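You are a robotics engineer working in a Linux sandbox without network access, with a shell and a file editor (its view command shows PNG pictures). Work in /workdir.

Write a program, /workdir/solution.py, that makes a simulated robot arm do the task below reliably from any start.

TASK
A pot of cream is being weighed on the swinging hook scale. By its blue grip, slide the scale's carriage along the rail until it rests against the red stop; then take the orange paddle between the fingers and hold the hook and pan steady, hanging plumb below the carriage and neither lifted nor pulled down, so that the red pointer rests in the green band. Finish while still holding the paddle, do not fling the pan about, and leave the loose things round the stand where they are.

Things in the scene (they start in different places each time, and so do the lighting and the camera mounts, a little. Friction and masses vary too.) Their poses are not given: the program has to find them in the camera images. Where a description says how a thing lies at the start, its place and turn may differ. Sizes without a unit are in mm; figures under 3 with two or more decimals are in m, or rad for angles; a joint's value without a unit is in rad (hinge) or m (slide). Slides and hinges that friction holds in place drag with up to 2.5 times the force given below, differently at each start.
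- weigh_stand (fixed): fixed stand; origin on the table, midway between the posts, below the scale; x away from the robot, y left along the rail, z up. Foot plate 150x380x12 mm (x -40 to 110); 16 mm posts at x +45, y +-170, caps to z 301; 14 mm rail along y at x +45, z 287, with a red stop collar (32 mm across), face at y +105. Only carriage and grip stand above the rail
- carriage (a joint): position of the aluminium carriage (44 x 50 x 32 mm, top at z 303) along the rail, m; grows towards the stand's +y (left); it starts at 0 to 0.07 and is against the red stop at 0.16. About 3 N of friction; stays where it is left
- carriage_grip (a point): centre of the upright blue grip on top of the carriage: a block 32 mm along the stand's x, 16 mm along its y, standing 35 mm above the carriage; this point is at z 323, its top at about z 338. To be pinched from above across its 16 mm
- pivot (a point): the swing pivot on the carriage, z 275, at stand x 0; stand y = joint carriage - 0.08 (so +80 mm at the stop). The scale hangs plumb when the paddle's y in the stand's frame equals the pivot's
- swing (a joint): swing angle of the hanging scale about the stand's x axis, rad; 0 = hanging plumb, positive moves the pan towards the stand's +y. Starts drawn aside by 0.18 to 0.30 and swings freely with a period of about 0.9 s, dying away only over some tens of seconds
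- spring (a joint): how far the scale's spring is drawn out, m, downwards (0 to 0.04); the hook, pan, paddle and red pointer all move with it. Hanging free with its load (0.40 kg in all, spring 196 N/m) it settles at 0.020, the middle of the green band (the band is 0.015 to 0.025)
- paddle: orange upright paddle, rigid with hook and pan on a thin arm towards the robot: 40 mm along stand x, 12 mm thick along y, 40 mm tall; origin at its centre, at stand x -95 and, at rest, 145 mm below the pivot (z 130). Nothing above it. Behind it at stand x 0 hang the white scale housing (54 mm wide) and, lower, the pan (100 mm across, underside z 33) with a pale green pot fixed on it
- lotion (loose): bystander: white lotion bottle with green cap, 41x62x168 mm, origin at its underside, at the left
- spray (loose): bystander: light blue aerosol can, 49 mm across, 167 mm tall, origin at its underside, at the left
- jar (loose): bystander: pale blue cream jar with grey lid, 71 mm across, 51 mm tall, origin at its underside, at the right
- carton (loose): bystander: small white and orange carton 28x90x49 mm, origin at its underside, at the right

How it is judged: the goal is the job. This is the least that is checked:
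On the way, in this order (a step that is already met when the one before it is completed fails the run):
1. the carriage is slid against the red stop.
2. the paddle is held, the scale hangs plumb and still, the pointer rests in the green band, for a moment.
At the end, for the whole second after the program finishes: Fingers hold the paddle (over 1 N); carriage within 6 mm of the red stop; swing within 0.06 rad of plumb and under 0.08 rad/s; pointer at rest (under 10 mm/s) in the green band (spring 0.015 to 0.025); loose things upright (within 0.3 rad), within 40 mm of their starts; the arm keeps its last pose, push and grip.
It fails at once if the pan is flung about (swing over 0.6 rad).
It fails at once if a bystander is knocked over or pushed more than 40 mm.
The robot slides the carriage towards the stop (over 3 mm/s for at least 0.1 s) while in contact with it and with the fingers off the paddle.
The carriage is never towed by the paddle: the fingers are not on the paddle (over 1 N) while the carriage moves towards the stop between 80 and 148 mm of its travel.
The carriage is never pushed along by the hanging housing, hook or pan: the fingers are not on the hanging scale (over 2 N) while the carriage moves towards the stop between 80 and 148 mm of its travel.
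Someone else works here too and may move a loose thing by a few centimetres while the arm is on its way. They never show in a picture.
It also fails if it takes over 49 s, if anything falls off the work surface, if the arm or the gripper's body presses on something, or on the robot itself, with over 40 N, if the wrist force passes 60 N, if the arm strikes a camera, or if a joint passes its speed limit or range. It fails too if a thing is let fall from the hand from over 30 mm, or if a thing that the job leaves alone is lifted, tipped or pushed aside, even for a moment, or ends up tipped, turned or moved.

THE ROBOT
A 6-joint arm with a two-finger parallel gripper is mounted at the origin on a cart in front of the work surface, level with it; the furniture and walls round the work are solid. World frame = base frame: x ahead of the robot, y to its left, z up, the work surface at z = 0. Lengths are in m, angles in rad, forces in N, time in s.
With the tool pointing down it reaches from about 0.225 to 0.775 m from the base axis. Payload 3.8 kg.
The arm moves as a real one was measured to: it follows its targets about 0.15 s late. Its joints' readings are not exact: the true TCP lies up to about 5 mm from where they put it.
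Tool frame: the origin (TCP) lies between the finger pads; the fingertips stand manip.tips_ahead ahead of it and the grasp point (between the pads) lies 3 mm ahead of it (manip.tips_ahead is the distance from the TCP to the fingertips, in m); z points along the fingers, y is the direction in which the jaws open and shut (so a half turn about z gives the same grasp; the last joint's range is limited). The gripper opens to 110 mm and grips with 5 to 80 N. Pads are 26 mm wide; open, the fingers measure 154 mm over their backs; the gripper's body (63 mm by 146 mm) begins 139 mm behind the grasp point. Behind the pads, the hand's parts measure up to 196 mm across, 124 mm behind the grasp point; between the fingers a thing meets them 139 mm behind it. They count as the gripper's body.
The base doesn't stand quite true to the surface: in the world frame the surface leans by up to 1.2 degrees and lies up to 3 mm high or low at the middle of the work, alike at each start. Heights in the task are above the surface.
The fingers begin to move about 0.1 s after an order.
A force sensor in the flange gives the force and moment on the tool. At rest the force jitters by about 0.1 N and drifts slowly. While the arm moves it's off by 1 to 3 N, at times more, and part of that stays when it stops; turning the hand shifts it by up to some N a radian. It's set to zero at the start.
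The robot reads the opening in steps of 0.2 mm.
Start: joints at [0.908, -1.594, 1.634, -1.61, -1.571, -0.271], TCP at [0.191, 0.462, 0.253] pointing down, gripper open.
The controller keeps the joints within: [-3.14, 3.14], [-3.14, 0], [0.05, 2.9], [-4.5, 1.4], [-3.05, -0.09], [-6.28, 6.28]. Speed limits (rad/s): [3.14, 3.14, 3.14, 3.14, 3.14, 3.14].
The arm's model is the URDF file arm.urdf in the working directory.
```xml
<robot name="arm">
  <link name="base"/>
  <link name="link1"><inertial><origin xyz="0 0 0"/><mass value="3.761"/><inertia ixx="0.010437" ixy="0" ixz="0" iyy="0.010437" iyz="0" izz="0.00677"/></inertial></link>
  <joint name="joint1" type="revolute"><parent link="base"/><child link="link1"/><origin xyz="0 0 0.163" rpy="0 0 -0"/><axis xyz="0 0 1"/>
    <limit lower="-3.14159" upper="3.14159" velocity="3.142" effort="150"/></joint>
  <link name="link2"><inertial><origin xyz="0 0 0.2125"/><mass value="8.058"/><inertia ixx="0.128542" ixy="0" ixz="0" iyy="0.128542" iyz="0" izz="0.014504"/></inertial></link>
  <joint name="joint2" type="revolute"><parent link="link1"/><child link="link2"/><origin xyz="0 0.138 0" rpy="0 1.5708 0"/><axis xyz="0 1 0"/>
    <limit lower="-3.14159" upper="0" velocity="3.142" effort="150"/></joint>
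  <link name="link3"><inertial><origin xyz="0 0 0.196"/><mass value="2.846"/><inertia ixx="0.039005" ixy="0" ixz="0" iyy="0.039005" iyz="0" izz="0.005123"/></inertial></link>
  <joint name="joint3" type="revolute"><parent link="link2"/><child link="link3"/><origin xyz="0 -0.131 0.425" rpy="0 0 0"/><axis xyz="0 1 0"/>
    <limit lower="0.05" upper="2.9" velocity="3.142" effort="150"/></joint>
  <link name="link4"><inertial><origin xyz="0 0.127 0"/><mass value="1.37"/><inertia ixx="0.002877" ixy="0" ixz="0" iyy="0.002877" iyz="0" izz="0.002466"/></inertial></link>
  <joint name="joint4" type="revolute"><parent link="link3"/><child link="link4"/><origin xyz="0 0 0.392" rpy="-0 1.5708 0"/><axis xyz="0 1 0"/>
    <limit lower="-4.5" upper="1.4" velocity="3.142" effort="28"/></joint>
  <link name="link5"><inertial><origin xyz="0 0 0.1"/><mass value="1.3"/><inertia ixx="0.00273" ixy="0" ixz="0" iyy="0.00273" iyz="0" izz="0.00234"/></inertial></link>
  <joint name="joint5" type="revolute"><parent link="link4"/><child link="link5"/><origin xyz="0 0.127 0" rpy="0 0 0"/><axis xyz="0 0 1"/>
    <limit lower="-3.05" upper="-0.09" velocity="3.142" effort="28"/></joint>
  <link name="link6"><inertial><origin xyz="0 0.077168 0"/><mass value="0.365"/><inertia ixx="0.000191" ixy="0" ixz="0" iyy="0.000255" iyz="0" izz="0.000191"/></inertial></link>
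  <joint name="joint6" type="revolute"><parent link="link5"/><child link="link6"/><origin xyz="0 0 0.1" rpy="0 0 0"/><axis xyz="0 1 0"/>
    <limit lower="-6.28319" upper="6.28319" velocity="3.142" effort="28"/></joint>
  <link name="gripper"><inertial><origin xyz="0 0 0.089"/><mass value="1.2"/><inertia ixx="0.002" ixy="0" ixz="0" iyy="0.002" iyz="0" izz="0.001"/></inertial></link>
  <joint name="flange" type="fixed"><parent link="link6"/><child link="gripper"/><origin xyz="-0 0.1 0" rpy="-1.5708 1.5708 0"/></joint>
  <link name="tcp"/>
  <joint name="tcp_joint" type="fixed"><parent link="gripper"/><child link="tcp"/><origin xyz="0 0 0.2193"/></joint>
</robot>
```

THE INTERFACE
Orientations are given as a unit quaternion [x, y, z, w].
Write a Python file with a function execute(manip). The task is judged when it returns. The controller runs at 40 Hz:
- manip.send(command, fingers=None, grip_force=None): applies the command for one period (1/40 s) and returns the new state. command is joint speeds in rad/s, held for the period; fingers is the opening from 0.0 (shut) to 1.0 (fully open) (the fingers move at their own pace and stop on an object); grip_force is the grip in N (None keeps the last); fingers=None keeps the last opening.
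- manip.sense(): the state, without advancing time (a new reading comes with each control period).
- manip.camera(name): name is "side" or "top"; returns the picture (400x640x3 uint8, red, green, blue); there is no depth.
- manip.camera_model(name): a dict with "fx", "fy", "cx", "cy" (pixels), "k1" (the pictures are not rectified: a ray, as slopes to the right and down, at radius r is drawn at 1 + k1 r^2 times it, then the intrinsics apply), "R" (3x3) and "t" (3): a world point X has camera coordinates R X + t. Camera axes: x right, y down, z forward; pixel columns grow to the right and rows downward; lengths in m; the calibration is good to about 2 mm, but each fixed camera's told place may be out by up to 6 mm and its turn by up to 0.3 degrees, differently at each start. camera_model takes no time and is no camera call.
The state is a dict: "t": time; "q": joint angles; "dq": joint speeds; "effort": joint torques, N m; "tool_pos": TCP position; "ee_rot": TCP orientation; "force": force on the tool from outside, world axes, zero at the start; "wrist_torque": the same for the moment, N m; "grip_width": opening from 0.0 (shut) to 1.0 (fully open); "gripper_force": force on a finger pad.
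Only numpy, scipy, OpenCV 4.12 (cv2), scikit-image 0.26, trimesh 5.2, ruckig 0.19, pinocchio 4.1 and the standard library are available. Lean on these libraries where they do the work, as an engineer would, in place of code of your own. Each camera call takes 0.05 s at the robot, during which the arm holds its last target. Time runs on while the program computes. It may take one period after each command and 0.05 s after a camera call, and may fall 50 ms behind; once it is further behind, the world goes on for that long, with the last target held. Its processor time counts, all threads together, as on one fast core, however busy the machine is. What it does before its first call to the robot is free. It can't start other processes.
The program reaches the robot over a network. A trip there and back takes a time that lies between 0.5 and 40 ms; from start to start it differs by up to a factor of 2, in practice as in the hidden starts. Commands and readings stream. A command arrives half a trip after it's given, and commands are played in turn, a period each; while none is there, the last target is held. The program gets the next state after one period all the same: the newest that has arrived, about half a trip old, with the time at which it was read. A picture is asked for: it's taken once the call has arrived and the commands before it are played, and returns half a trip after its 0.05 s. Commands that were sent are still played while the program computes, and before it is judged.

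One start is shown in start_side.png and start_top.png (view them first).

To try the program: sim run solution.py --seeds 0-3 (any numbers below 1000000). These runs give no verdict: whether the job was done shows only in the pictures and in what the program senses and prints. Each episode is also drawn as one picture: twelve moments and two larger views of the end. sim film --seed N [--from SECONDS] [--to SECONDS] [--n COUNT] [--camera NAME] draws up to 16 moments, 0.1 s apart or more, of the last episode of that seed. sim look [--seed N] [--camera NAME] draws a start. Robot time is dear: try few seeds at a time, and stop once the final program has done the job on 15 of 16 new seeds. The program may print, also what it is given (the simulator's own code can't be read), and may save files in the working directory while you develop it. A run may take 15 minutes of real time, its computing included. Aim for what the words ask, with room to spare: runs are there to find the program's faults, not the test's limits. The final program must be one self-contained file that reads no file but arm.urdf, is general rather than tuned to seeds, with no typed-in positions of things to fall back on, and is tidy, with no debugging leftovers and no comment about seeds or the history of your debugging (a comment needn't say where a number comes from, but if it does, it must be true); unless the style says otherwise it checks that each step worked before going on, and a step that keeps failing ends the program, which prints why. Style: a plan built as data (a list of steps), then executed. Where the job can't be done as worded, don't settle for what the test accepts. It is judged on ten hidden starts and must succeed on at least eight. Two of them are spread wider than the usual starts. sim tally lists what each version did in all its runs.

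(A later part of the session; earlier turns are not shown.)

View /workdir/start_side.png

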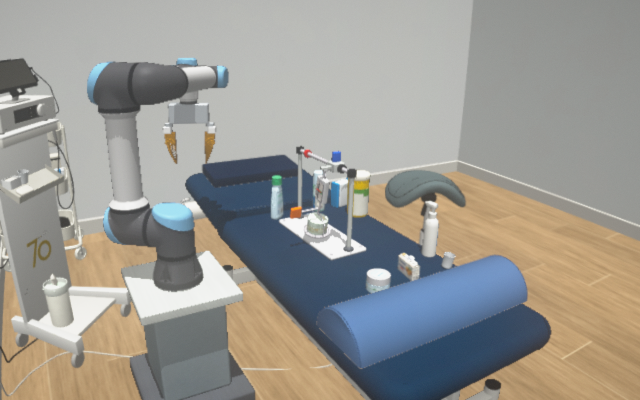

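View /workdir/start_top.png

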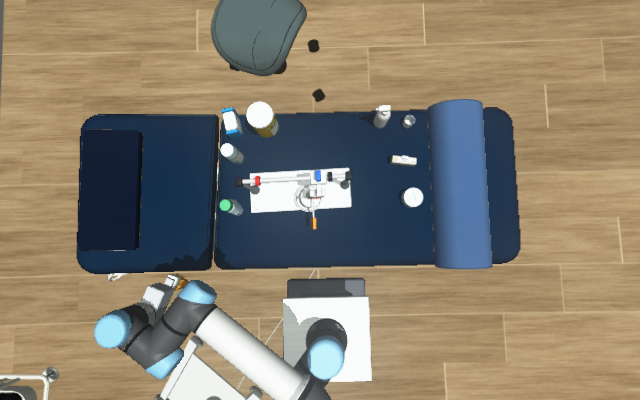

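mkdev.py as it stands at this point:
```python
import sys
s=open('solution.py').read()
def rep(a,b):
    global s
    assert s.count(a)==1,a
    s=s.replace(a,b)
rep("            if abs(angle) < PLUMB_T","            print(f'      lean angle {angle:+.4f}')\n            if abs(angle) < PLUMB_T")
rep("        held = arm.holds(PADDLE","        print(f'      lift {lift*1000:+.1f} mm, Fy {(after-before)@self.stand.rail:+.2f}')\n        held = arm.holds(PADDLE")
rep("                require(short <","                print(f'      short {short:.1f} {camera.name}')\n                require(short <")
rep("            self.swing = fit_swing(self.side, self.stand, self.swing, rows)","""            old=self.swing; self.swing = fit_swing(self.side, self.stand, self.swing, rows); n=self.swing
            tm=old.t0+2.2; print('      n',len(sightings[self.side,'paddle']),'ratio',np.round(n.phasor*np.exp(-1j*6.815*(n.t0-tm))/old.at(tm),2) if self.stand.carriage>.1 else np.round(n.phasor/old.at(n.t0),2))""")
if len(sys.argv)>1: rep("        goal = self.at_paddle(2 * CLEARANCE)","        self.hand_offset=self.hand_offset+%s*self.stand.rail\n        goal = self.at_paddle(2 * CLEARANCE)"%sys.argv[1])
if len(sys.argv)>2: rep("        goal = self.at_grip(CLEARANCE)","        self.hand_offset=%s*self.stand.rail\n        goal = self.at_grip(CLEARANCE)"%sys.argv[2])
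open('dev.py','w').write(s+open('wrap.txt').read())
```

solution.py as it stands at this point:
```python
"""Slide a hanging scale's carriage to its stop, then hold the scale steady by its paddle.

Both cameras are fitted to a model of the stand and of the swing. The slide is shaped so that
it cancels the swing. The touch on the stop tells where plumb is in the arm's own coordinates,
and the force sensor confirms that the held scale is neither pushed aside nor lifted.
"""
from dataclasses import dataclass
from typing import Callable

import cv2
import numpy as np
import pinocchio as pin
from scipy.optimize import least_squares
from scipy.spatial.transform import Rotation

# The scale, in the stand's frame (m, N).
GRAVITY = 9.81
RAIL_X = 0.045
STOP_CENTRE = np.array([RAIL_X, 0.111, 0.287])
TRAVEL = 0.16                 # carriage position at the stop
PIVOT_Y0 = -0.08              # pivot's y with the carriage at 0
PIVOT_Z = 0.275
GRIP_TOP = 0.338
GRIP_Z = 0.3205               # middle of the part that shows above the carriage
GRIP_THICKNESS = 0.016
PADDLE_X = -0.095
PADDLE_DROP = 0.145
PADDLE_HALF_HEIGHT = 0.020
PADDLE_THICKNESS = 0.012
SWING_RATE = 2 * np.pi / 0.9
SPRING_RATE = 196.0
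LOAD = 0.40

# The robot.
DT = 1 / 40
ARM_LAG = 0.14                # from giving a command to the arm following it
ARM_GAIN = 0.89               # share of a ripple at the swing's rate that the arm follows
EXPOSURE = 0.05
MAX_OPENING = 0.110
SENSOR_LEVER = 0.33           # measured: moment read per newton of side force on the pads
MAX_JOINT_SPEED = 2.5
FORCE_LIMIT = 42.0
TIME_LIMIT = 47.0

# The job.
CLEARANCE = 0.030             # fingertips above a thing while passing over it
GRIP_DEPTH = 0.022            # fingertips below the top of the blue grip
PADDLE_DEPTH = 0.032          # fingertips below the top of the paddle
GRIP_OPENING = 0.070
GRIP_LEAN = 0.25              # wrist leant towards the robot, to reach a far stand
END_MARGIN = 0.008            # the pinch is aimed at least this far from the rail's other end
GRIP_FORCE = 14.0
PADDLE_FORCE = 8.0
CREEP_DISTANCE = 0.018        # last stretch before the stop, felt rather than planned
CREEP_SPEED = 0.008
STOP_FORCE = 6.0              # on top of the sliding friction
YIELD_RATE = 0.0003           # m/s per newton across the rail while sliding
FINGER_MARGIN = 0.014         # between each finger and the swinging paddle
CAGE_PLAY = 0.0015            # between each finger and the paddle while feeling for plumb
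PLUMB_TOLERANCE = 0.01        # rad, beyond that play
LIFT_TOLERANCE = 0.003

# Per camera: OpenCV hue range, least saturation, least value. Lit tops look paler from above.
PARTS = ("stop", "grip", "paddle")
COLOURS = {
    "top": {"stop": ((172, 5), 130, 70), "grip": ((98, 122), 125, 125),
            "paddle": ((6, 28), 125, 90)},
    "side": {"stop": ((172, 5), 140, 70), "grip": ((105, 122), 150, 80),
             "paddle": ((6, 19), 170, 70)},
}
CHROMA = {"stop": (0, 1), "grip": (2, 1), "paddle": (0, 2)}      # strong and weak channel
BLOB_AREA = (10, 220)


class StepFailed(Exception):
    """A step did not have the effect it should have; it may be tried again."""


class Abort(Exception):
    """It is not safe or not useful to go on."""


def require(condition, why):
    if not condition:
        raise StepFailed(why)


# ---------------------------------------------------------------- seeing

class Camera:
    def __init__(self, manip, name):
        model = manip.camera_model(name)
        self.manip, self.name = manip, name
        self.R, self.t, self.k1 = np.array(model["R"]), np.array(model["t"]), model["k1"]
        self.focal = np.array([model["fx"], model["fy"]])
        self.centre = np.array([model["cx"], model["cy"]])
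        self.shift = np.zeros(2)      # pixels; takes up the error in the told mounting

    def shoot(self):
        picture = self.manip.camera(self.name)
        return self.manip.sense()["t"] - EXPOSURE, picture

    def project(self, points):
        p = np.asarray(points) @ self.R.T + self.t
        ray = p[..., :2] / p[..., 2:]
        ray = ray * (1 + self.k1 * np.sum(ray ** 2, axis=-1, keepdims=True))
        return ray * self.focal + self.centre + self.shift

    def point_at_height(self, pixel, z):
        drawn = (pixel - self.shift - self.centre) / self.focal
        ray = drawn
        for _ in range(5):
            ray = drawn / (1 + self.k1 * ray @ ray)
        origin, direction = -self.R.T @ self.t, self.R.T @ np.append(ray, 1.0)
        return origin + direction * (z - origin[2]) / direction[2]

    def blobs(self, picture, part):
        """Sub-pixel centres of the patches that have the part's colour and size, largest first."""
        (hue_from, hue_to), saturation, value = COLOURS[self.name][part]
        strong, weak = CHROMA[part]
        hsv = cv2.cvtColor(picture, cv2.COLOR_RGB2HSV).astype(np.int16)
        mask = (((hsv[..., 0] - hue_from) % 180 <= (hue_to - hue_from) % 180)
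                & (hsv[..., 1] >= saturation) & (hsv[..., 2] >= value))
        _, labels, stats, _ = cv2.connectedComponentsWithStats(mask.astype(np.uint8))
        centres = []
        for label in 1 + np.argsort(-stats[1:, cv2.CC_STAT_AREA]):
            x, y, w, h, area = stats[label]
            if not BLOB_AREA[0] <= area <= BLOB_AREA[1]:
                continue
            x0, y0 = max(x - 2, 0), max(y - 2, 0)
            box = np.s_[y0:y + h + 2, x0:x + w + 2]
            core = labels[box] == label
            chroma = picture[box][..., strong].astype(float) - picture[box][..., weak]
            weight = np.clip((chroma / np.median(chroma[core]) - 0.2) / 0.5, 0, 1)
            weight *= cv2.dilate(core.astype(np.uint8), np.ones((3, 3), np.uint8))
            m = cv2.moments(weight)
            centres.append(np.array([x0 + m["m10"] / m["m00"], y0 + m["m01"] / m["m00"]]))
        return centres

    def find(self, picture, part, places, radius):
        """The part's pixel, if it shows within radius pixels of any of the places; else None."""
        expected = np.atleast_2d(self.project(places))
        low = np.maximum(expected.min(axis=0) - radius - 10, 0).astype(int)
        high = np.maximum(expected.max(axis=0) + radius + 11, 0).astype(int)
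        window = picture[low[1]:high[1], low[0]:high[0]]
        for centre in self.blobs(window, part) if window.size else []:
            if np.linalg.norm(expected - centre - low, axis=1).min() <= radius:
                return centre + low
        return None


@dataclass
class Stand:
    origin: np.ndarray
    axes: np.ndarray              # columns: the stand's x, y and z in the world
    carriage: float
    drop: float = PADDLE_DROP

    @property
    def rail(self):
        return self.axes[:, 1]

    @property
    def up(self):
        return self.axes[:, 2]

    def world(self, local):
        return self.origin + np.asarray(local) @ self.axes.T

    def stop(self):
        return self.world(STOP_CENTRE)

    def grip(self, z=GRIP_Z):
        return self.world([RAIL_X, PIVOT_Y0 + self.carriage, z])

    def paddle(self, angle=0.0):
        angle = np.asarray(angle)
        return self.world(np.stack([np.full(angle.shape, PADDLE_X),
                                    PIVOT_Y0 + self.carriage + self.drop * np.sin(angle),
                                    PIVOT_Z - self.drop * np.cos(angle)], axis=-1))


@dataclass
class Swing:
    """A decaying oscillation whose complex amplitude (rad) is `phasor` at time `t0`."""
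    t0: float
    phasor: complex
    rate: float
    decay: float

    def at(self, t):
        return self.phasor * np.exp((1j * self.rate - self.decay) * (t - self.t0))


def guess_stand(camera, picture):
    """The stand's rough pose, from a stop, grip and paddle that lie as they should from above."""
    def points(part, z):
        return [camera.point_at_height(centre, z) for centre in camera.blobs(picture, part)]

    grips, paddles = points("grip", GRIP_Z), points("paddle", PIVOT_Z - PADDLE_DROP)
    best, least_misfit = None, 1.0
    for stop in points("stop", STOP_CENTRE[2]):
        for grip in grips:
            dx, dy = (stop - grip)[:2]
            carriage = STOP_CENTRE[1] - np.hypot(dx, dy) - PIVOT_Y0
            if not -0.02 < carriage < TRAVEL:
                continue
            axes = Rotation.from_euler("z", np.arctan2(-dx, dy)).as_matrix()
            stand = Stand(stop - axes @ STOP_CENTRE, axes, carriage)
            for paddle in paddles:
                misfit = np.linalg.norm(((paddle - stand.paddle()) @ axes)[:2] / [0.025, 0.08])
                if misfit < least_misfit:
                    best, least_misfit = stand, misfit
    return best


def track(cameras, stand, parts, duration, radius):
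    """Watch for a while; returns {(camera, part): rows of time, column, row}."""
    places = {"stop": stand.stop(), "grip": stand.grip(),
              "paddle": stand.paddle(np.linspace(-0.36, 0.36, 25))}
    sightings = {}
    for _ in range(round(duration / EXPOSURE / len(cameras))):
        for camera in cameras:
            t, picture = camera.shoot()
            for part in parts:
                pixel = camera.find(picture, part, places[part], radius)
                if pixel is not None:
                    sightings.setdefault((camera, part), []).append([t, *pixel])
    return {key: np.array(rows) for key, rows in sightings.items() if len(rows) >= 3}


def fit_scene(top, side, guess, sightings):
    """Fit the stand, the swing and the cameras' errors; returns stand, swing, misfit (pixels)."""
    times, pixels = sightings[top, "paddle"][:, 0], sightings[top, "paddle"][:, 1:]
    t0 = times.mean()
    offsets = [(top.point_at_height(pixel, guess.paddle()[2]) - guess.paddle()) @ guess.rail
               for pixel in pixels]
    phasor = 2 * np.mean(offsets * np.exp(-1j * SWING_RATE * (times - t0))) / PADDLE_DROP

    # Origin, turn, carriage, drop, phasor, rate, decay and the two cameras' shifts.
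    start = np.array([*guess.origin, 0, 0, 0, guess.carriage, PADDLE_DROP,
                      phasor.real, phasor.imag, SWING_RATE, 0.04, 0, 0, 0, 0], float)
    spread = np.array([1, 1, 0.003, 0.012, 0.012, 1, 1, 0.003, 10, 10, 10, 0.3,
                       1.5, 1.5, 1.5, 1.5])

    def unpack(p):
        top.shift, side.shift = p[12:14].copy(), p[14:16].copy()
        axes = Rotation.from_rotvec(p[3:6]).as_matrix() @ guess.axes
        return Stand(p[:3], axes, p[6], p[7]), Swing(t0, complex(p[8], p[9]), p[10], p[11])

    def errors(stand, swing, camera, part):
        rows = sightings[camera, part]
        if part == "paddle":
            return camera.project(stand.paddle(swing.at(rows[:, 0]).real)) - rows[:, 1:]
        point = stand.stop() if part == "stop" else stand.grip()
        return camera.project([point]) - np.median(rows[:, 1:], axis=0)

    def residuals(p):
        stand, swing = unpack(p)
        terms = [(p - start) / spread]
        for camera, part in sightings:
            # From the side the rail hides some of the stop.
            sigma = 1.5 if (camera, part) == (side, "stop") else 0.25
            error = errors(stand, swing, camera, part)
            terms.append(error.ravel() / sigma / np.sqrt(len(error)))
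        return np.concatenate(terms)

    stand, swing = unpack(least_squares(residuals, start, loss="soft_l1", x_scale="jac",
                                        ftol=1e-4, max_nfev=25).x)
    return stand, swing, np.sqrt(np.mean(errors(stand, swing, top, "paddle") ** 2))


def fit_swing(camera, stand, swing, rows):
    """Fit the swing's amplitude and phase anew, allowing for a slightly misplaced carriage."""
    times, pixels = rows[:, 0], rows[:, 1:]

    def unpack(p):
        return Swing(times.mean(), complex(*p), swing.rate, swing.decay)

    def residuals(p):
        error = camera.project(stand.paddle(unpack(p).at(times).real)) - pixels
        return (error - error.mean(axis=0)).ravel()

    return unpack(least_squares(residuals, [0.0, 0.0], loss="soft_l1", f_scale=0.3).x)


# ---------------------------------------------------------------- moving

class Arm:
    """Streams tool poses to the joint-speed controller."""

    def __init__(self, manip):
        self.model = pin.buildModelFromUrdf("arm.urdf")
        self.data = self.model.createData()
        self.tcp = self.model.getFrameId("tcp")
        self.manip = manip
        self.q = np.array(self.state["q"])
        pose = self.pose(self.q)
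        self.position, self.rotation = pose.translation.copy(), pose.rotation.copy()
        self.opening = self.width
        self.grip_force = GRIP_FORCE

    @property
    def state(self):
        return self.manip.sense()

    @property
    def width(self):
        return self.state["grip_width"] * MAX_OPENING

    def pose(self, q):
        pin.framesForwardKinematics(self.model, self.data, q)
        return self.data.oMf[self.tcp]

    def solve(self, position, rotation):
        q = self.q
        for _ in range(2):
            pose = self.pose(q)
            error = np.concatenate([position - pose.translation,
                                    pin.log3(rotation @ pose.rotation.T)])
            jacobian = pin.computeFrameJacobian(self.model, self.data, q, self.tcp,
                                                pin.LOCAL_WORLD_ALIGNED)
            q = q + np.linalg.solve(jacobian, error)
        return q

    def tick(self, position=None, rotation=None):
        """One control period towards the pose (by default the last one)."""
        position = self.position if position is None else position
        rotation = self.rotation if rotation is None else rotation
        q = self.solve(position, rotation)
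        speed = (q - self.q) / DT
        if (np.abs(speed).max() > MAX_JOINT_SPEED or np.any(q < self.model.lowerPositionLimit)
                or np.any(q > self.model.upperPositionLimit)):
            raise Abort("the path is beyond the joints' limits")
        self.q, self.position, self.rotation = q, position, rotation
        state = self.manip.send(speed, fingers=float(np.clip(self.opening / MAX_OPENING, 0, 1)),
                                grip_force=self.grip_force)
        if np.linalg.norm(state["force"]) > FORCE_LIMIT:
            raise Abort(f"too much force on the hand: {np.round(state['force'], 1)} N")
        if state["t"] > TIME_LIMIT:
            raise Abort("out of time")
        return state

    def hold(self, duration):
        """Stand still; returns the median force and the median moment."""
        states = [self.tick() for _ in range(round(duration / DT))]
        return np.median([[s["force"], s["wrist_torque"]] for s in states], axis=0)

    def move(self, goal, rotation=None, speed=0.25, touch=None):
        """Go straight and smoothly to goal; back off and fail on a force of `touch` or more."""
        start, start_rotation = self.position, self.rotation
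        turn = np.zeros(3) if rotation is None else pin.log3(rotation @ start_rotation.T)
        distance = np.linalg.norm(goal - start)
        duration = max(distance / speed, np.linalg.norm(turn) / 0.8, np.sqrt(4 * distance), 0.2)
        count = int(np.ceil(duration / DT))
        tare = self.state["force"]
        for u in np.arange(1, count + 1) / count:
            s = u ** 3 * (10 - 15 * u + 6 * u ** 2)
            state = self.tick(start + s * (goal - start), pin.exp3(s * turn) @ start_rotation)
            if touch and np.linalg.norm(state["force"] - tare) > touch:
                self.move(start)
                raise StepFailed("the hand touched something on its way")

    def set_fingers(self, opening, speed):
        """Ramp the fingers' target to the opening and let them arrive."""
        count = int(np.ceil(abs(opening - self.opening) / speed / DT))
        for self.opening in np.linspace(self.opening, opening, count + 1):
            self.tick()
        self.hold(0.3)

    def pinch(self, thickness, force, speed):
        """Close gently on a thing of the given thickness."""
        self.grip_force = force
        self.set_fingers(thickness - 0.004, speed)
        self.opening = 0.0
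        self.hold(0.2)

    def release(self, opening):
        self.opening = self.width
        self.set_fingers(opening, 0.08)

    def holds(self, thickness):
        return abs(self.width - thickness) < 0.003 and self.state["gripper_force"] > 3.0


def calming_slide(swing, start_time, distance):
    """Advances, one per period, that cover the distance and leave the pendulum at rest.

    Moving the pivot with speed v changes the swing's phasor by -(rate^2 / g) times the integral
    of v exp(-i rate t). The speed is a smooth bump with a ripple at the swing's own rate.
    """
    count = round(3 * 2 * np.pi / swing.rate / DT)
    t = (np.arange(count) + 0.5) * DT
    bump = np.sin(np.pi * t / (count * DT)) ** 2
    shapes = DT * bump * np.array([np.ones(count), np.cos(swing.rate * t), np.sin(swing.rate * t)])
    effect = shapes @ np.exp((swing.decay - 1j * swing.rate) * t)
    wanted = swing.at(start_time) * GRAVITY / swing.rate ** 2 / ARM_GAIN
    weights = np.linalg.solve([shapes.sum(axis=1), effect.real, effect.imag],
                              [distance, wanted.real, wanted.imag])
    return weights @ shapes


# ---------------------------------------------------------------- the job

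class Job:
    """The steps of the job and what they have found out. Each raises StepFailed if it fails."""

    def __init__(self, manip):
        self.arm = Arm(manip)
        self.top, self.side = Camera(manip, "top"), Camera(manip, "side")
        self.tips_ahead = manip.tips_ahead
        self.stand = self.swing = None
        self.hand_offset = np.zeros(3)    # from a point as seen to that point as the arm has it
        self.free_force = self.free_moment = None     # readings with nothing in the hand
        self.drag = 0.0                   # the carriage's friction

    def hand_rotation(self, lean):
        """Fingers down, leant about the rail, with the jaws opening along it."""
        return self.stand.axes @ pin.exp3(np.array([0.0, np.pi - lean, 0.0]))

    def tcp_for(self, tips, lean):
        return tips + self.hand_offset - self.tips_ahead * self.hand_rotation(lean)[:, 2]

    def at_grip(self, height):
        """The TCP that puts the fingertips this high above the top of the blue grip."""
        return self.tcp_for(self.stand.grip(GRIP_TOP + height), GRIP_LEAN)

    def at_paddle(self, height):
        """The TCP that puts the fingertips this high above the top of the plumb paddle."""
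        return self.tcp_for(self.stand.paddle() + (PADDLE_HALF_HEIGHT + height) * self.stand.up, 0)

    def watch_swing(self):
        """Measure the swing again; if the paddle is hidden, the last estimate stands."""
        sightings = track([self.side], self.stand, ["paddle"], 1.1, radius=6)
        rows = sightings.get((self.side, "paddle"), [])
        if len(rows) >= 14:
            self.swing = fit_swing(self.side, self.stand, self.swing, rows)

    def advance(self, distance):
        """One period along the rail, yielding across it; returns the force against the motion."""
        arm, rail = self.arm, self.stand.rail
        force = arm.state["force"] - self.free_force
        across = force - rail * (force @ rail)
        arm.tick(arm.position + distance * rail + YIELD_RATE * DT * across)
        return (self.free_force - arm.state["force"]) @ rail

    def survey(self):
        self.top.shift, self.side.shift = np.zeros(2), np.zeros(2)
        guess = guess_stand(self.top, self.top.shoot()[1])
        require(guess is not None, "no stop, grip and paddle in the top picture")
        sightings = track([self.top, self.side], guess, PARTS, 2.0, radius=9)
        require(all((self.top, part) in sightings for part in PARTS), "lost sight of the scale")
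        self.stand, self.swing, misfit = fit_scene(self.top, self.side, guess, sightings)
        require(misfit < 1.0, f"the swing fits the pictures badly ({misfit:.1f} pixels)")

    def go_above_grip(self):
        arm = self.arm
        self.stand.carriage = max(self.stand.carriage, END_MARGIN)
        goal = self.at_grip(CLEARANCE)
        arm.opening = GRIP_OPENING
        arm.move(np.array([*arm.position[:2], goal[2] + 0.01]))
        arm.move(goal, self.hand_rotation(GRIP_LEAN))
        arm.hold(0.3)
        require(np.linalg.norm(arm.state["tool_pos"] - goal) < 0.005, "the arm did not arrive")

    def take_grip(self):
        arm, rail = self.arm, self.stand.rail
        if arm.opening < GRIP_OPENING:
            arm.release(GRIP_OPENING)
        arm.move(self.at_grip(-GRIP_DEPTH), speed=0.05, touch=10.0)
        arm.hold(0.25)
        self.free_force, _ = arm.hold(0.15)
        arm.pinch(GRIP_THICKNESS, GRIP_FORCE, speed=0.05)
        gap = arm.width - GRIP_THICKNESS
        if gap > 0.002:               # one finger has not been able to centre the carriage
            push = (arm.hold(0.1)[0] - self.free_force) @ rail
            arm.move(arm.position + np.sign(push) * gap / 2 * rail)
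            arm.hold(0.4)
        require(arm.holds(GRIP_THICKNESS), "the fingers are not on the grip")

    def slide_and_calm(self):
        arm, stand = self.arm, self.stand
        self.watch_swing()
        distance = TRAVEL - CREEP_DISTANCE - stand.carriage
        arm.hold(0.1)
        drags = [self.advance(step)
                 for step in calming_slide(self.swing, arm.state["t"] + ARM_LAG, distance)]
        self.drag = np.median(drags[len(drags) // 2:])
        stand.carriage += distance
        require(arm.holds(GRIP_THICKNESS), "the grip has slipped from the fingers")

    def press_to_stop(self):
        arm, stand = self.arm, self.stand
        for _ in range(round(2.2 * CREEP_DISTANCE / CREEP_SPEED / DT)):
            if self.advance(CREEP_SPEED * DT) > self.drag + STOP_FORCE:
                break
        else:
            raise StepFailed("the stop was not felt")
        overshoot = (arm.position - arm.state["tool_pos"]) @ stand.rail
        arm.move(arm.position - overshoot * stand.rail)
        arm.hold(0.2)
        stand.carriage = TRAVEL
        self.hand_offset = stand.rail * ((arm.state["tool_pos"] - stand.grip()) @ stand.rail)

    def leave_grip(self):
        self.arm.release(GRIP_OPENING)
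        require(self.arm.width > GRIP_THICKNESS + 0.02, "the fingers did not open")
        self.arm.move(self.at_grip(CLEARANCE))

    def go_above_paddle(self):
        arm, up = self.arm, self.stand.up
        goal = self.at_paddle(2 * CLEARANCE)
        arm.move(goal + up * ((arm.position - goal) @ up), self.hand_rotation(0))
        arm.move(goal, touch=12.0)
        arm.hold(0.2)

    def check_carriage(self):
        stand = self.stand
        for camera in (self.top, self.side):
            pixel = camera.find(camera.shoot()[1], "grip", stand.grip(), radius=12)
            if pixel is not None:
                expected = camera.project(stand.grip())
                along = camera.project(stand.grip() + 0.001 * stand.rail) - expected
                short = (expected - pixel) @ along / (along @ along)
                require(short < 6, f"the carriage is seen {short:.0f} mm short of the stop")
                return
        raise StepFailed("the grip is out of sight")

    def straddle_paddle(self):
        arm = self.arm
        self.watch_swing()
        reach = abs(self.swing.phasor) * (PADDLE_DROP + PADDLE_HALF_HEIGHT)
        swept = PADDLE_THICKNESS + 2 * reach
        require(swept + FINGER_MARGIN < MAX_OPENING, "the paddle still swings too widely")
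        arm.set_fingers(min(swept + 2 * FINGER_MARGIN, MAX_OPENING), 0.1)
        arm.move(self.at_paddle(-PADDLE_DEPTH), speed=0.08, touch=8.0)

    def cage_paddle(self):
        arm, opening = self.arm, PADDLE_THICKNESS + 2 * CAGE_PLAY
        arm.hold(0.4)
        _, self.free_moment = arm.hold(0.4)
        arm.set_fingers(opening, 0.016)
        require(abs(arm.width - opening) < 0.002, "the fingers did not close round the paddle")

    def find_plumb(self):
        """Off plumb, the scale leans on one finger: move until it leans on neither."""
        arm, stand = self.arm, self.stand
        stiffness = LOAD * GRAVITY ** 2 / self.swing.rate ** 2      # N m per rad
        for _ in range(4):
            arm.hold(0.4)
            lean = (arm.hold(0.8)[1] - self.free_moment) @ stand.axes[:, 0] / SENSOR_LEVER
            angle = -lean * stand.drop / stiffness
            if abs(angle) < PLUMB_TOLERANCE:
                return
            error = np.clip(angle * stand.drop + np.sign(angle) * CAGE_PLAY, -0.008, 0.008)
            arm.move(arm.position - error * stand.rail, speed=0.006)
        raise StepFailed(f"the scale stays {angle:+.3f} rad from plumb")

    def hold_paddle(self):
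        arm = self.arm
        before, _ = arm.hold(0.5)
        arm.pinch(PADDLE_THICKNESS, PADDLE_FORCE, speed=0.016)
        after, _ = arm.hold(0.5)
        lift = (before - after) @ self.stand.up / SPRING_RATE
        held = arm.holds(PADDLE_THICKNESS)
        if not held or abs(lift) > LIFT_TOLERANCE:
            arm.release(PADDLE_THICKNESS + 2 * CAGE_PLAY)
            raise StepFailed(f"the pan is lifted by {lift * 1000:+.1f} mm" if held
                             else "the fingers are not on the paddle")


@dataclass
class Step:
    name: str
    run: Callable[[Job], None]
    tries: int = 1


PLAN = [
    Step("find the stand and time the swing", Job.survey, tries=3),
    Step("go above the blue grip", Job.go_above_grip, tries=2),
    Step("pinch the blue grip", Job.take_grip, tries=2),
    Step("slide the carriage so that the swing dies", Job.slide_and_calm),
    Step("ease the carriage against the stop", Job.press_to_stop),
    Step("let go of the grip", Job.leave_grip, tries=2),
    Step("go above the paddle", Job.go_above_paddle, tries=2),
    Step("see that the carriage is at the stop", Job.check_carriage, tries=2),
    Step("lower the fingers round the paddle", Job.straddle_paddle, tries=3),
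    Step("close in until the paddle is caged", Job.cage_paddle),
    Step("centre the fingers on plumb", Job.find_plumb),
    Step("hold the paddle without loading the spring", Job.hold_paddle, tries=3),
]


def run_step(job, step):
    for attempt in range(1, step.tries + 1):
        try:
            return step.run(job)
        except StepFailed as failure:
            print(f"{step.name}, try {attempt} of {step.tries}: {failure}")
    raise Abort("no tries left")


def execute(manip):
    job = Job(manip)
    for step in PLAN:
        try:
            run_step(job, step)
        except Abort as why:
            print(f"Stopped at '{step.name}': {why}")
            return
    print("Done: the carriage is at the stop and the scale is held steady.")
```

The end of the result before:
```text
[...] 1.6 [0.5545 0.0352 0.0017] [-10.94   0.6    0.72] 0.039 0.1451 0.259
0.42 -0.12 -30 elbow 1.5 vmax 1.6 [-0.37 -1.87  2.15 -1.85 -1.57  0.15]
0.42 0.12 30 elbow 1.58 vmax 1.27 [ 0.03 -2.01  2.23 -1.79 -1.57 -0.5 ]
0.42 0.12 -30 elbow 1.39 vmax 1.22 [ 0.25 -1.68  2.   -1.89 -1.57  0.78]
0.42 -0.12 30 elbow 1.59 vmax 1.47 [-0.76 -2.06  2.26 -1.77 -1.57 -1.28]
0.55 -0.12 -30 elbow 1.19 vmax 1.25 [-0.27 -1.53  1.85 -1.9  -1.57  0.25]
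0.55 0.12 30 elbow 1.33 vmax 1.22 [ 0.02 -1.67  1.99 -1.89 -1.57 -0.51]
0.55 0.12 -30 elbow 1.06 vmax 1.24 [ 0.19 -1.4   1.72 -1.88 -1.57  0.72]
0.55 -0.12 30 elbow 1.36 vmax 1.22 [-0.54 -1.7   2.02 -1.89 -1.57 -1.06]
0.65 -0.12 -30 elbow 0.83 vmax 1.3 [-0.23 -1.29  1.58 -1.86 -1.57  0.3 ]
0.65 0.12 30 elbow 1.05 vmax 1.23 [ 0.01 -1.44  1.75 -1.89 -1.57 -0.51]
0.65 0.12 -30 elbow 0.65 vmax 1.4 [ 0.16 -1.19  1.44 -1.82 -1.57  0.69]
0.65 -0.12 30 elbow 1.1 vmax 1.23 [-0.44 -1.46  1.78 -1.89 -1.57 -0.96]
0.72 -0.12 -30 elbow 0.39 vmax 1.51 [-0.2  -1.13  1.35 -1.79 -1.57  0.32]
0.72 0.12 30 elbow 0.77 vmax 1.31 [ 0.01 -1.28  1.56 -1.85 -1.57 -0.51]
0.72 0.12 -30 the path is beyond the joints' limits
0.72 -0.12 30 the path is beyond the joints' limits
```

```bash
cd /workdir; cat > o2.py <<'E'
exec(open('off.py').read().split("for f in")[0])
d=pickle.load(open(sorted(glob.glob('data/p*'))[1],'rb'))
for g in(1.,1.3,1.6):
    m=M(d,g); j=S.Job(m); gs=S.guess_stand(j.top,j.top.shoot()[1]); s=S.track([j.top,j.side],gs,S.PARTS,2,9)
    print(g,[(c.name,p,len(r),r[:,1:].mean(0).round(1)) for (c,p),r in s.items()])
    print([(n,np.percentile(cv,[50,99])) for n,cv in [('couch',(d['f'][1][3][225:250,260:380]*g).max(2))]])
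E
python3 o2.py
```

```text
1.0 [('top', 'stop', 20, array([303.5, 163.6])), ('top', 'grip', 20, array([348.8, 165.7])), ('top', 'paddle', 20, array([341.3, 214.8])), ('side', 'stop', 20, array([334.1, 159. ])), ('side', 'grip', 20, array([354.3, 159.3])), ('side', 'paddle', 20, array([317.4, 219.4]))]
[('couch', array([73., 75.]))]
1.3 [('top', 'stop', 20, array([303.7, 163.7])), ('top', 'grip', 20, array([348.9, 165.6])), ('top', 'paddle', 20, array([341.3, 214.8])), ('side', 'stop', 20, array([334.2, 159.3])), ('side', 'grip', 20, array([354.3, 159.6])), ('side', 'paddle', 20, array([317.4, 219.9]))]
[('couch', array([94.9, 97.5]))]
1.6 [('top', 'stop', 20, array([303.7, 163.9])), ('top', 'grip', 20, array([349.1, 165.2])), ('top', 'paddle', 20, array([341.3, 215.2])), ('side', 'stop', 20, array([333.7, 159.6])), ('side', 'grip', 20, array([354.4, 159.8])), ('side', 'paddle', 3, array([309.6, 218.7]))]
[('couch', array([116.8, 120. ]))]
```

```bash
cd /workdir; python3 - <<'E'
s=open('solution.py').read()
def rep(a,b):
    global s
    assert s.count(a)==1,a
    s=s.replace(a,b)
rep('''returns {(camera, part): rows of time, column, row}."""''','''returns {(camera, part): (time, pixel) rows} for the parts mostly seen."""''')
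rep('''    for _ in range(round(duration / EXPOSURE / len(cameras))):''','''    frames = round(duration / EXPOSURE / len(cameras))
    for _ in range(frames):''')
rep("if len(rows) >= 3}","if len(rows) > 0.6 * frames}")
rep('''        rows = sightings.get((self.side, "paddle"), [])
        if len(rows) >= 14:
''','''        rows = sightings.get((self.side, "paddle"))
        if rows is not None:
''')
rep('((6, 19), 170, 70)','((6, 20), 170, 70)')
open('solution.py','w').write(s)
E
python3 off.py | head -16; python3 mkdev.py 0.007 -0.014; sim run dev.py --seeds 2,11
```

```text
0.6 [ 0.5404  0.0378 -0.0002] [1.59 0.01 0.08] 0.0045 0.1445 0.211
1.0 [ 0.5405  0.0376 -0.0004] [ 1.47 -0.1   0.02] 0.0045 0.1443 0.212
1.3 [ 0.5401  0.037  -0.0004] [ 1.59 -0.05  0.01] 0.0049 0.1451 0.211
1.6 [ 0.5398  0.0379 -0.0003] [1.88 0.15 0.4 ] 0.0048 0.1456 0.216
0.6 [ 0.5463 -0.0238 -0.0006] [-4.77 -0.06  0.24] 0.055 0.1446 0.268
1.0 [ 0.5463 -0.0238 -0.0006] [-4.75 -0.05  0.25] 0.055 0.1446 0.268
1.3 [ 0.5462 -0.0245 -0.0006] [-4.62 -0.02  0.27] 0.0554 0.1449 0.266
1.6 [ 0.5457 -0.0244 -0.0003] [-4.44  0.21  0.51] 0.0551 0.1482 0.266
0.6 [ 0.5903  0.0011 -0.0013] [-0.26 -0.13  0.05] 0.02 0.145 0.207
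1.0 [ 0.5903  0.0011 -0.0013] [-0.32 -0.16  0.06] 0.0201 0.145 0.21
1.3 [ 0.5882  0.001  -0.0014] [-0.29  0.01  0.07] 0.0203 0.1463 0.206
1.6 [ 0.5849  0.0025 -0.0015] [-0.28  0.37  0.04] 0.0211 0.1451 0.212
0.6 [0.5588 0.0337 0.0019] [-11.11  -0.16   0.24] 0.0405 0.1451 0.247
1.0 [0.5588 0.0337 0.0018] [-11.15  -0.18   0.23] 0.0404 0.1451 0.248
1.3 [0.5587 0.0331 0.0019] [-11.26  -0.18   0.23] 0.0401 0.1448 0.248
1.6 [0.5545 0.0352 0.0017] [-10.94   0.6    0.72] 0.039 0.1451 0.259
seed 2: ran (33.17 s)
  peaks (forces smoothed over 0.04 s; joint_speed as a share of its limit): {'wrist_N': 12.99, 'joint_speed': 0.33}
  printed:
      2.2 survey           F[0.  0.1 0.1] w110.1 g0.0 amp 0.248 [0.559 0.034 0.002] ypr [-11.15  -0.18   0.23] c 0.040 drop 0.1450 w 6.784 [ 0.6 -0.1] [-1.6 -1.1]
      5.8 go_above_grip    F[-2.3 -0.9 -0.1] w70.1 g0.0 amp 0.248 
      8.9 take_grip        F[-1.1  1.5  0.2] w14.8 g14.0 amp 0.248 
          n 22 ratio (1.09-0j)
     13.0 slide_and_calm   F[-3.  -4.9  0.2] w14.8 g14.0 amp 0.232 drag 4.1
     16.9 press_to_stop    F[-2.6 -4.4 -0.3] w14.8 g14.0 amp 0.232 offset -6.4
     18.4 leave_grip       F[-2.2 -0.8  1.8] w70.1 g0.0 amp 0.232 
     20.2 go_above_paddle  F[-2.  -1.  -0.2] w70.1 g0.0 amp 0.232 
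          short 1.3 top
     20.2 check_carriage   F[-1.9 -0.6 -0.2] w70.1 g0.0 amp 0.232 
          n 22 ratio (0.02+0.03j)
     23.2 straddle_paddle  F[-1.6 -1.2  0. ] w42.4 g0.0 amp 0.008 
     26.0 cage_paddle      F[-2.2 -1.3  0.3] w15.0 g0.2 amp 0.008 
          lean angle +0.0506
          lean angle +0.0034
     29.8 find_plumb       F[-1.6 -0.9  0.2] w15.0 g0.0 amp 0.008 
          lift +0.6 mm, Fy +0.36
     31.8 hold_paddle      F[-1.6 -0.5  0.1] w11.5 g8.0 amp 0.008 
    Done: the carriage is at the stop and the scale is held steady.
seed 11: ran (36.03 s, 0.22 s of it while the program computed)
  peaks (forces smoothed over 0.04 s; joint_speed as a share of its limit): {'wrist_N': 20.95, 'joint_speed': 0.33}
  printed:
      2.4 survey           F[ 0.  -0.1  0.2] w110.1 g0.0 amp 0.268 [ 0.646 -0.063  0.002] ypr [-24.39  -0.34   0.34] c 0.009 drop 0.1446 w 6.725 [0.3 0.9] [-0.1 -1.6]
      6.6 go_above_grip    F[-2.9  2.7 -0.4] w70.1 g0.0 amp 0.268 
      9.7 take_grip        F[ 8.9 19.4 -0.8] w14.8 g14.0 amp 0.268 
          n 22 ratio (0.85+0.73j)
     13.9 slide_and_calm   F[-4.2 -2.3 -0.8] w14.8 g14.0 amp 0.239 drag 5.0
     18.7 press_to_stop    F[-2.9 -0.9 -0.9] w14.8 g14.0 amp 0.239 offset -0.1
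     20.2 leave_grip       F[-1.9  3.2  1.1] w70.1 g0.0 amp 0.239 
     22.0 go_above_paddle  F[-1.8  2.3  0.2] w70.1 g0.0 amp 0.239 
          short 1.3 top
     22.0 check_carriage   F[-1.7  2.4  0.2] w70.1 g0.0 amp 0.239 
          n 22 ratio (-0.09+0.27j)
     24.9 straddle_paddle  F[-2.   1.8 -0.2] w61.0 g0.0 amp 0.064 
     28.9 cage_paddle      F[-1.7  1.9  0.4] w15.0 g0.1 amp 0.064 
          lean angle +0.0495
          lean angle +0.0012
     32.6 find_plumb       F[-1.6  2.4  0.2] w15.0 g0.0 amp 0.064 
          lift +0.4 mm, Fy +0.43
     34.6 hold_paddle      F[-1.2  2.8 -0. ] w11.5 g8.0 amp 0.064 
    Done: the carriage is at the stop and the scale is held steady.
seed 2 drawn, picture: /workdir/pics/film_13_2.png
seed 11 drawn, picture: /workdir/pics/film_13_11.png
2 run
```

```bash
cd /workdir; cat > o3.py <<'E'
exec(open('off.py').read().split("for f in")[0])
import cv2
d=pickle.load(open('data/r_646_-63.pkl','rb'))
P=d['pics'];print(len(P),np.diff([p[1] for p in P]).round(3))
def full(im):
    o=np.zeros((400,640,3),'u1');o[90:290,220:420]=im;return o
class M2(M):
    def camera(s,n):
        f=P[s.i];s.i+=1;assert f[0]==n;s.t=f[1];return full(f[2])
m=M2(d);j=S.Job(m)
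ls=S.least_squares
def L(*a,**k):
    t=time.process_time();r=ls(*a,**k);print(r.nfev,r.status,r.cost,time.process_time()-t);return r
S.least_squares=L
t=time.process_time();j.survey();print(j.swing,time.process_time()-t)
m.i=1;s=S.track([j.top,j.side],j.stand,S.PARTS,2,9);r=s[j.top,'paddle']
print((j.top.project(j.stand.paddle(j.swing.at(r[:,0]).real))-r[:,1:])[:,0].round(2))
a=[cv2.resize(p[2],None,fx=4,fy=4,interpolation=cv2.INTER_CUBIC) for p in (P[45],P[70],P[-1],P[-2])]
cv2.imwrite('v0.png',np.vstack([np.hstack(a[:2]),np.hstack(a[2:])])[...,::-1])
E
python3 o3.py
```

View /workdir/v0.png

```text
88 [ 0.05   0.058  0.058  0.05   0.058  0.058  0.058  0.05   0.058  0.058  0.05   0.058  0.058  0.05   0.058  0.058  0.058  0.05   0.058  0.058  0.05   0.058  0.058  0.05   0.058  0.058  0.058  0.05
  0.058  0.058  0.05   0.058  0.058  0.05   0.15   0.058  0.05   0.058  0.058  0.058  7.483  0.058  0.058  0.05   0.058  0.058  0.05   0.058  0.058  0.058  0.05   0.058  0.058  0.05   0.058  0.058
  0.05   0.058  0.058  0.058  0.05   0.058 10.992  0.05   0.058  0.058  0.05   0.058  0.058  0.05   0.058  0.058  0.058  0.05   0.058  0.058  0.05   0.058  0.058  0.05   0.058  0.058  0.058  0.05
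  0.058 11.417  0.05 ]
13 2 10.535817697607188 0.15523755199999978
Swing(t0=np.float64(1.13583), phasor=(-0.09427627077599228+0.2506440222806264j), rate=np.float64(6.725006936744144), decay=np.float64(0.023928759757809403)) 0.3777291490000001
[ 0.17  0.5   0.07  0.08  0.17  0.02 -0.29  0.08  0.13 -0.49 -0.23  0.12  0.42 -0.05  0.56  0.26 -0.07  5.2  -0.39  0.29]
```

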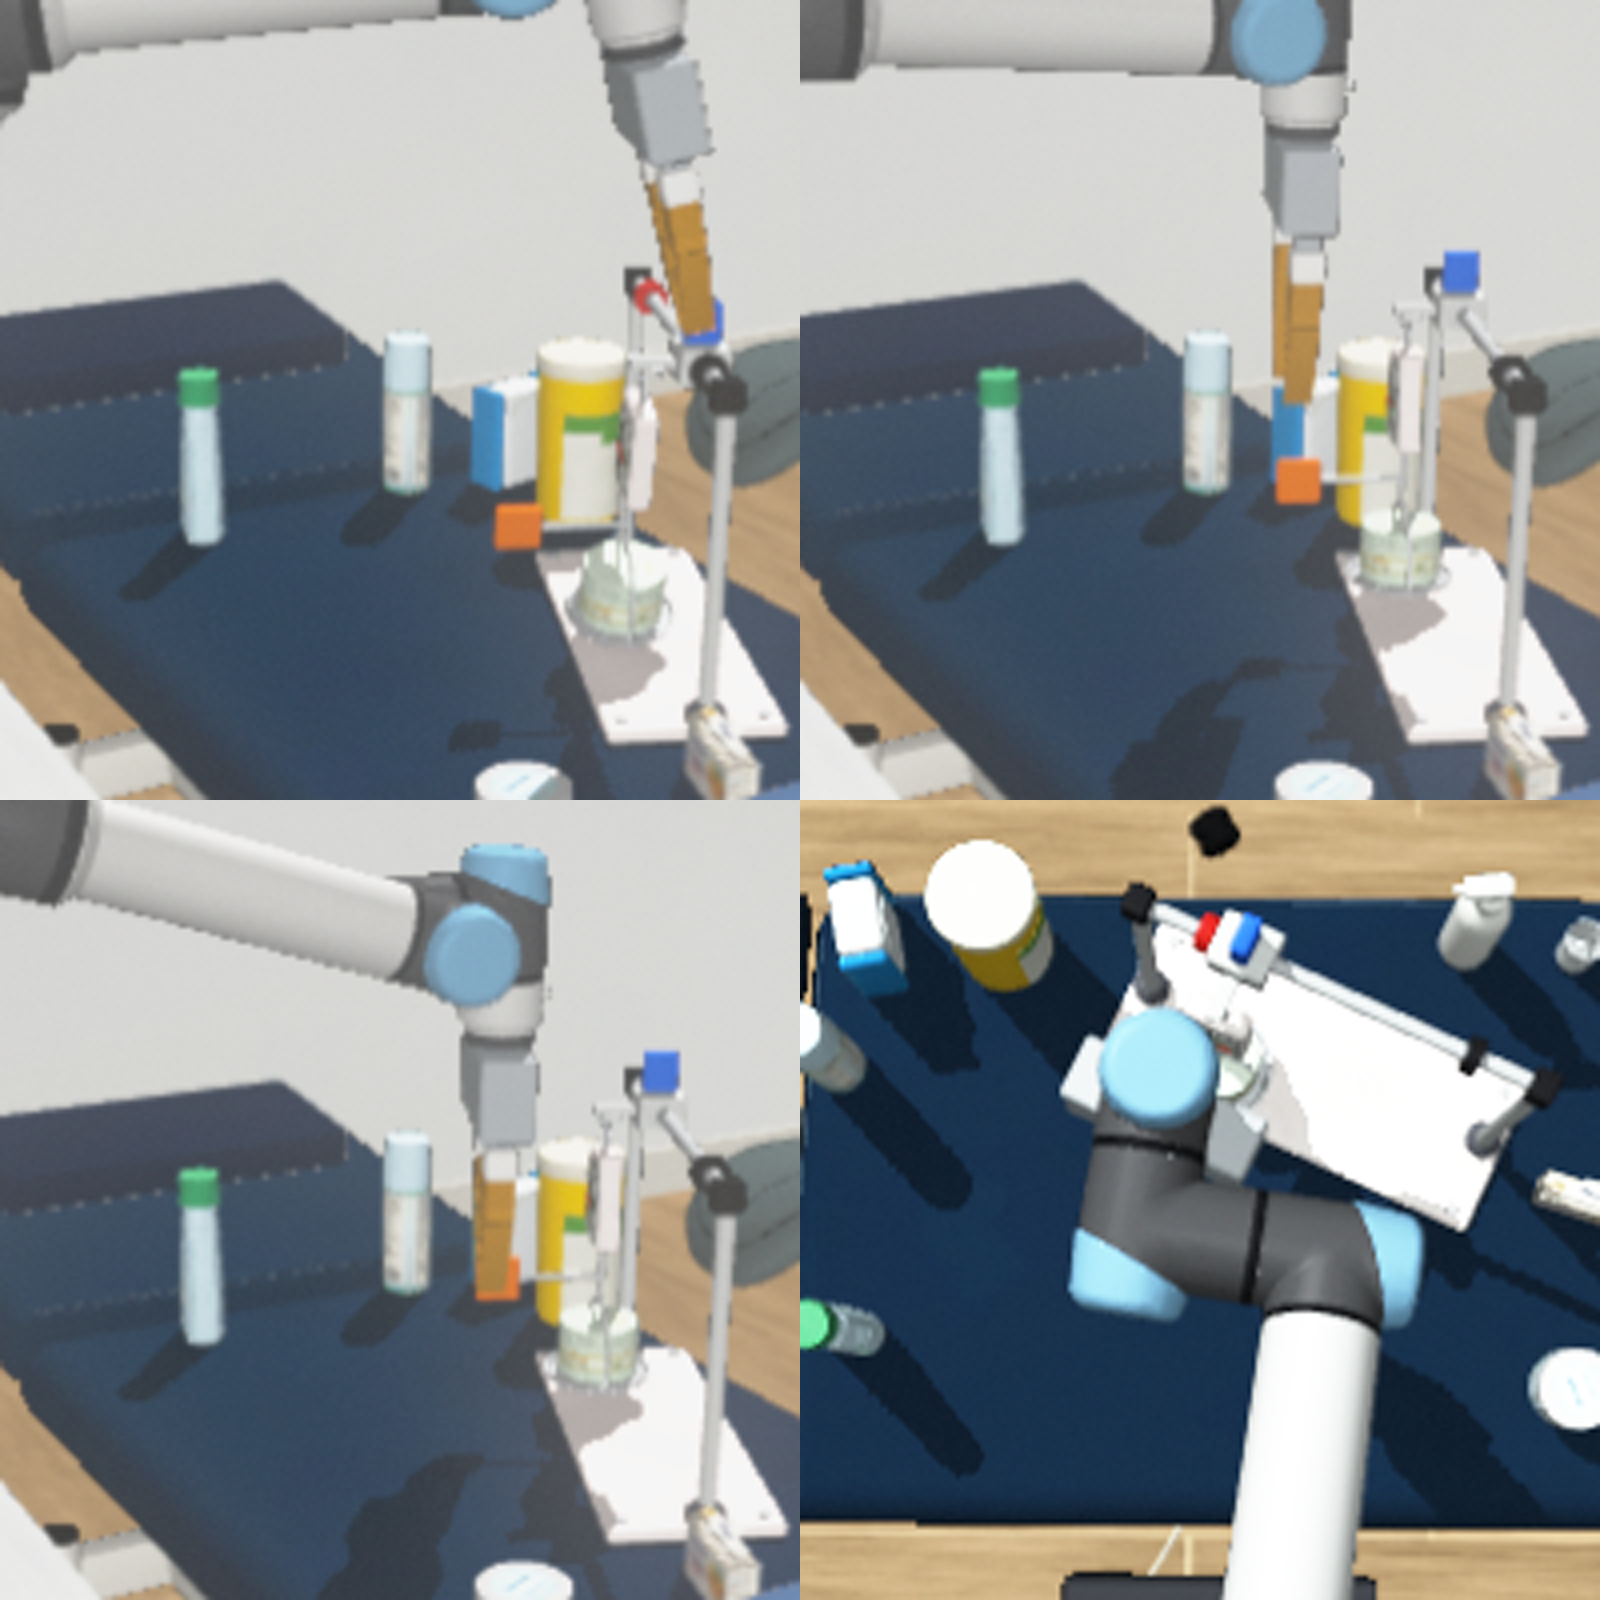

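```bash
cd /workdir; python3 - <<'E'
s=open('solution.py').read()
def rep(a,b):
    global s
    assert s.count(a)==1,a
    s=s.replace(a,b)
rep('''        picture = self.manip.camera(self.name)
        return self.manip.sense()["t"] - EXPOSURE, picture
''','''        """A picture and when it was taken; the time is None if the call was held up."""
        asked = self.manip.sense()["t"]
        picture = self.manip.camera(self.name)
        answered = self.manip.sense()["t"]
        return picture, (answered - EXPOSURE if answered - asked < LONGEST_CALL else None)
''')
rep("EXPOSURE = 0.05\n","EXPOSURE = 0.05\nLONGEST_CALL = 0.105          # exposure and the slowest network trip, with some slack\n")
rep('''            t, picture = camera.shoot()
''','''            picture, t = camera.shoot()
            if t is None:
                continue
''')
s=s.replace("shoot()[1]","shoot()[0]")
rep('"grip": ((105, 122), 150, 80)','"grip": ((105, 122), 135, 80)')
rep('((6, 20), 170, 70)','((6, 20), 155, 70)')
rep('''pixels)")

    def go_above''','''pixels)")
        return (f"stand at {np.round(self.stand.origin[:2], 3)}, carriage at "
                f"{self.stand.carriage * 1000:.0f} mm, swing {abs(self.swing.phasor):.2f} rad")

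    def go_above''')
rep('''slipped from the fingers")
''','''slipped from the fingers")
        return f"friction {self.drag:.1f} N"
''')
rep('''short of the stop")
                return
''','''short of the stop")
                return f"seen {short:.1f} mm short"
''')
rep('''touch=8.0)
''','''touch=8.0)
        return f"swing left {abs(self.swing.phasor):.3f} rad"
''')
rep('''PLUMB_TOLERANCE:
                return
''','''PLUMB_TOLERANCE:
                return f"leaning {angle:+.3f} rad"
''')
rep('''are not on the paddle")

''','''are not on the paddle")
        return f"grip {arm.state['gripper_force']:.1f} N, pan lifted {lift * 1000:+.1f} mm"

''')
rep('''    """The steps of the job and what they have found out. Each raises StepFailed if it fails."""''','''    """The steps and what they share. A step returns what it measured, or raises StepFailed."""''')
rep("Callable[[Job], None]","Callable[[Job], str | None]")
rep('''            return step.run(job)
        except StepFailed as failure:
            print(f"{step.name}, try {attempt} of {step.tries}: {failure}")
''','''            print(f"{step.name}: {step.run(job) or 'ok'}")
            return
        except StepFailed as failure:
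            print(f"{step.name}: try {attempt} of {step.tries} failed, {failure}")
''')
open('solution.py','w').write(s)
E
python3 off.py | head -16 | awk 'NR%4==2'; sim run solution.py --seeds 100-107 | grep -v ': ok$'
```

```text
1.0 [ 0.5406  0.0377 -0.0004] [ 1.47 -0.09  0.02] 0.0045 0.1442 0.212
1.0 [ 0.5463 -0.0238 -0.0006] [-4.76 -0.05  0.25] 0.0551 0.1446 0.268
1.0 [ 0.5903  0.0011 -0.0013] [-0.32 -0.16  0.06] 0.0201 0.145 0.21
1.0 [0.5588 0.0337 0.0018] [-11.15  -0.18   0.23] 0.0404 0.145 0.248
seed 100: ran (30.81 s, 0.07 s of it while the program computed)
  peaks (forces smoothed over 0.04 s; joint_speed as a share of its limit): {'wrist_N': 12.76, 'joint_speed': 0.32}
  printed:
    find the stand and time the swing: stand at [ 0.584 -0.019], carriage at 67 mm, swing 0.22 rad
    slide the carriage so that the swing dies: friction 3.4 N
    see that the carriage is at the stop: seen 1.3 mm short
    lower the fingers round the paddle: swing left 0.019 rad
    centre the fingers on plumb: leaning -0.000 rad
    hold the paddle without loading the spring: grip 8.0 N, pan lifted +0.2 mm
    Done: the carriage is at the stop and the scale is held steady.
seed 101: ran (29.27 s, 0.05 s of it while the program computed)
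  peaks (forces smoothed over 0.04 s; joint_speed as a share of its limit): {'wrist_N': 14.95, 'joint_speed': 0.31}
  printed:
    find the stand and time the swing: stand at [0.608 0.101], carriage at 19 mm, swing 0.26 rad
    slide the carriage so that the swing dies: friction 6.7 N
    see that the carriage is at the stop: seen 1.0 mm short
    lower the fingers round the paddle: swing left 0.007 rad
    centre the fingers on plumb: leaning -0.001 rad
    hold the paddle without loading the spring: grip 8.0 N, pan lifted -0.3 mm
    Done: the carriage is at the stop and the scale is held steady.
seed 102: ran (28.88 s, 0.07 s of it while the program computed)
  peaks (forces smoothed over 0.04 s; joint_speed as a share of its limit): {'wrist_N': 12.81, 'joint_speed': 0.31}
  printed:
    find the stand and time the swing: stand at [0.568 0.128], carriage at 45 mm, swing 0.21 rad
    slide the carriage so that the swing dies: friction 4.3 N
    see that the carriage is at the stop: seen 2.2 mm short
    lower the fingers round the paddle: swing left 0.006 rad
    centre the fingers on plumb: leaning +0.000 rad
    hold the paddle without loading the spring: grip 8.0 N, pan lifted -0.3 mm
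    Done: the carriage is at the stop and the scale is held steady.
seed 103: ran (28.38 s, 0.06 s of it while the program computed)
  peaks (forces smoothed over 0.04 s; joint_speed as a share of its limit): {'wrist_N': 16.03, 'joint_speed': 0.4}
  printed:
    find the stand and time the swing: stand at [ 0.501 -0.1  ], carriage at 58 mm, swing 0.18 rad
    slide the carriage so that the swing dies: friction 7.6 N
    see that the carriage is at the stop: seen 1.2 mm short
    lower the fingers round the paddle: swing left 0.009 rad
    centre the fingers on plumb: leaning +0.002 rad
    hold the paddle without loading the spring: grip 8.0 N, pan lifted +0.5 mm
    Done: the carriage is at the stop and the scale is held steady.
seed 104: ran (29.47 s)
  peaks (forces smoothed over 0.04 s; joint_speed as a share of its limit): {'wrist_N': 13.65, 'joint_speed': 0.31}
  printed:
    find the stand and time the swing: stand at [0.591 0.072], carriage at 25 mm, swing 0.25 rad
    slide the carriage so that the swing dies: friction 5.0 N
    see that the carriage is at the stop: seen 1.8 mm short
    lower the fingers round the paddle: swing left 0.017 rad
    centre the fingers on plumb: leaning +0.001 rad
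    hold the paddle without loading the spring: grip 8.0 N, pan lifted +0.1 mm
    Done: the carriage is at the stop and the scale is held steady.
seed 105: ran (28.77 s, 0.1 s of it while the program computed)
  peaks (forces smoothed over 0.04 s; joint_speed as a share of its limit): {'wrist_N': 14.82, 'joint_speed': 0.33}
  printed:
    find the stand and time the swing: stand at [0.569 0.03 ], carriage at 26 mm, swing 0.18 rad
    slide the carriage so that the swing dies: friction 6.3 N
    see that the carriage is at the stop: seen 1.6 mm short
    lower the fingers round the paddle: swing left 0.007 rad
    centre the fingers on plumb: leaning -0.001 rad
    hold the paddle without loading the spring: grip 8.0 N, pan lifted +0.4 mm
    Done: the carriage is at the stop and the scale is held steady.
seed 106: ran (30.15 s, 0.09 s of it while the program computed)
  peaks (forces smoothed over 0.04 s; joint_speed as a share of its limit): {'wrist_N': 16.19, 'joint_speed': 0.37}
  printed:
    find the stand and time the swing: stand at [ 0.531 -0.073], carriage at 66 mm, swing 0.18 rad
    slide the carriage so that the swing dies: friction 7.6 N
    see that the carriage is at the stop: seen 1.4 mm short
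    lower the fingers round the paddle: swing left 0.009 rad
    centre the fingers on plumb: leaning +0.001 rad
    hold the paddle without loading the spring: grip 8.0 N, pan lifted +0.1 mm
    Done: the carriage is at the stop and the scale is held steady.
seed 107: ran (29.67 s, 0.14 s of it while the program computed)
  peaks (forces smoothed over 0.04 s; joint_speed as a share of its limit): {'wrist_N': 12.71, 'joint_speed': 0.32}
  printed:
    find the stand and time the swing: stand at [0.574 0.065], carriage at 33 mm, swing 0.17 rad
    slide the carriage so that the swing dies: friction 4.8 N
    see that the carriage is at the stop: seen 1.2 mm short
    lower the fingers round the paddle: swing left 0.009 rad
    centre the fingers on plumb: leaning -0.000 rad
    hold the paddle without loading the spring: grip 8.0 N, pan lifted +0.6 mm
    Done: the carriage is at the stop and the scale is held steady.
seed 100 drawn, picture: /workdir/pics/film_21_100.png
seed 101 drawn, picture: /workdir/pics/film_21_101.png
seed 102 drawn, picture: /workdir/pics/film_21_102.png
seed 103 drawn, picture: /workdir/pics/film_21_103.png
seed 104 drawn, picture: /workdir/pics/film_21_104.png
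seed 105 drawn, picture: /workdir/pics/film_21_105.png
seed 106 drawn, picture: /workdir/pics/film_21_106.png
seed 107 drawn, picture: /workdir/pics/film_21_107.png
8 run
```

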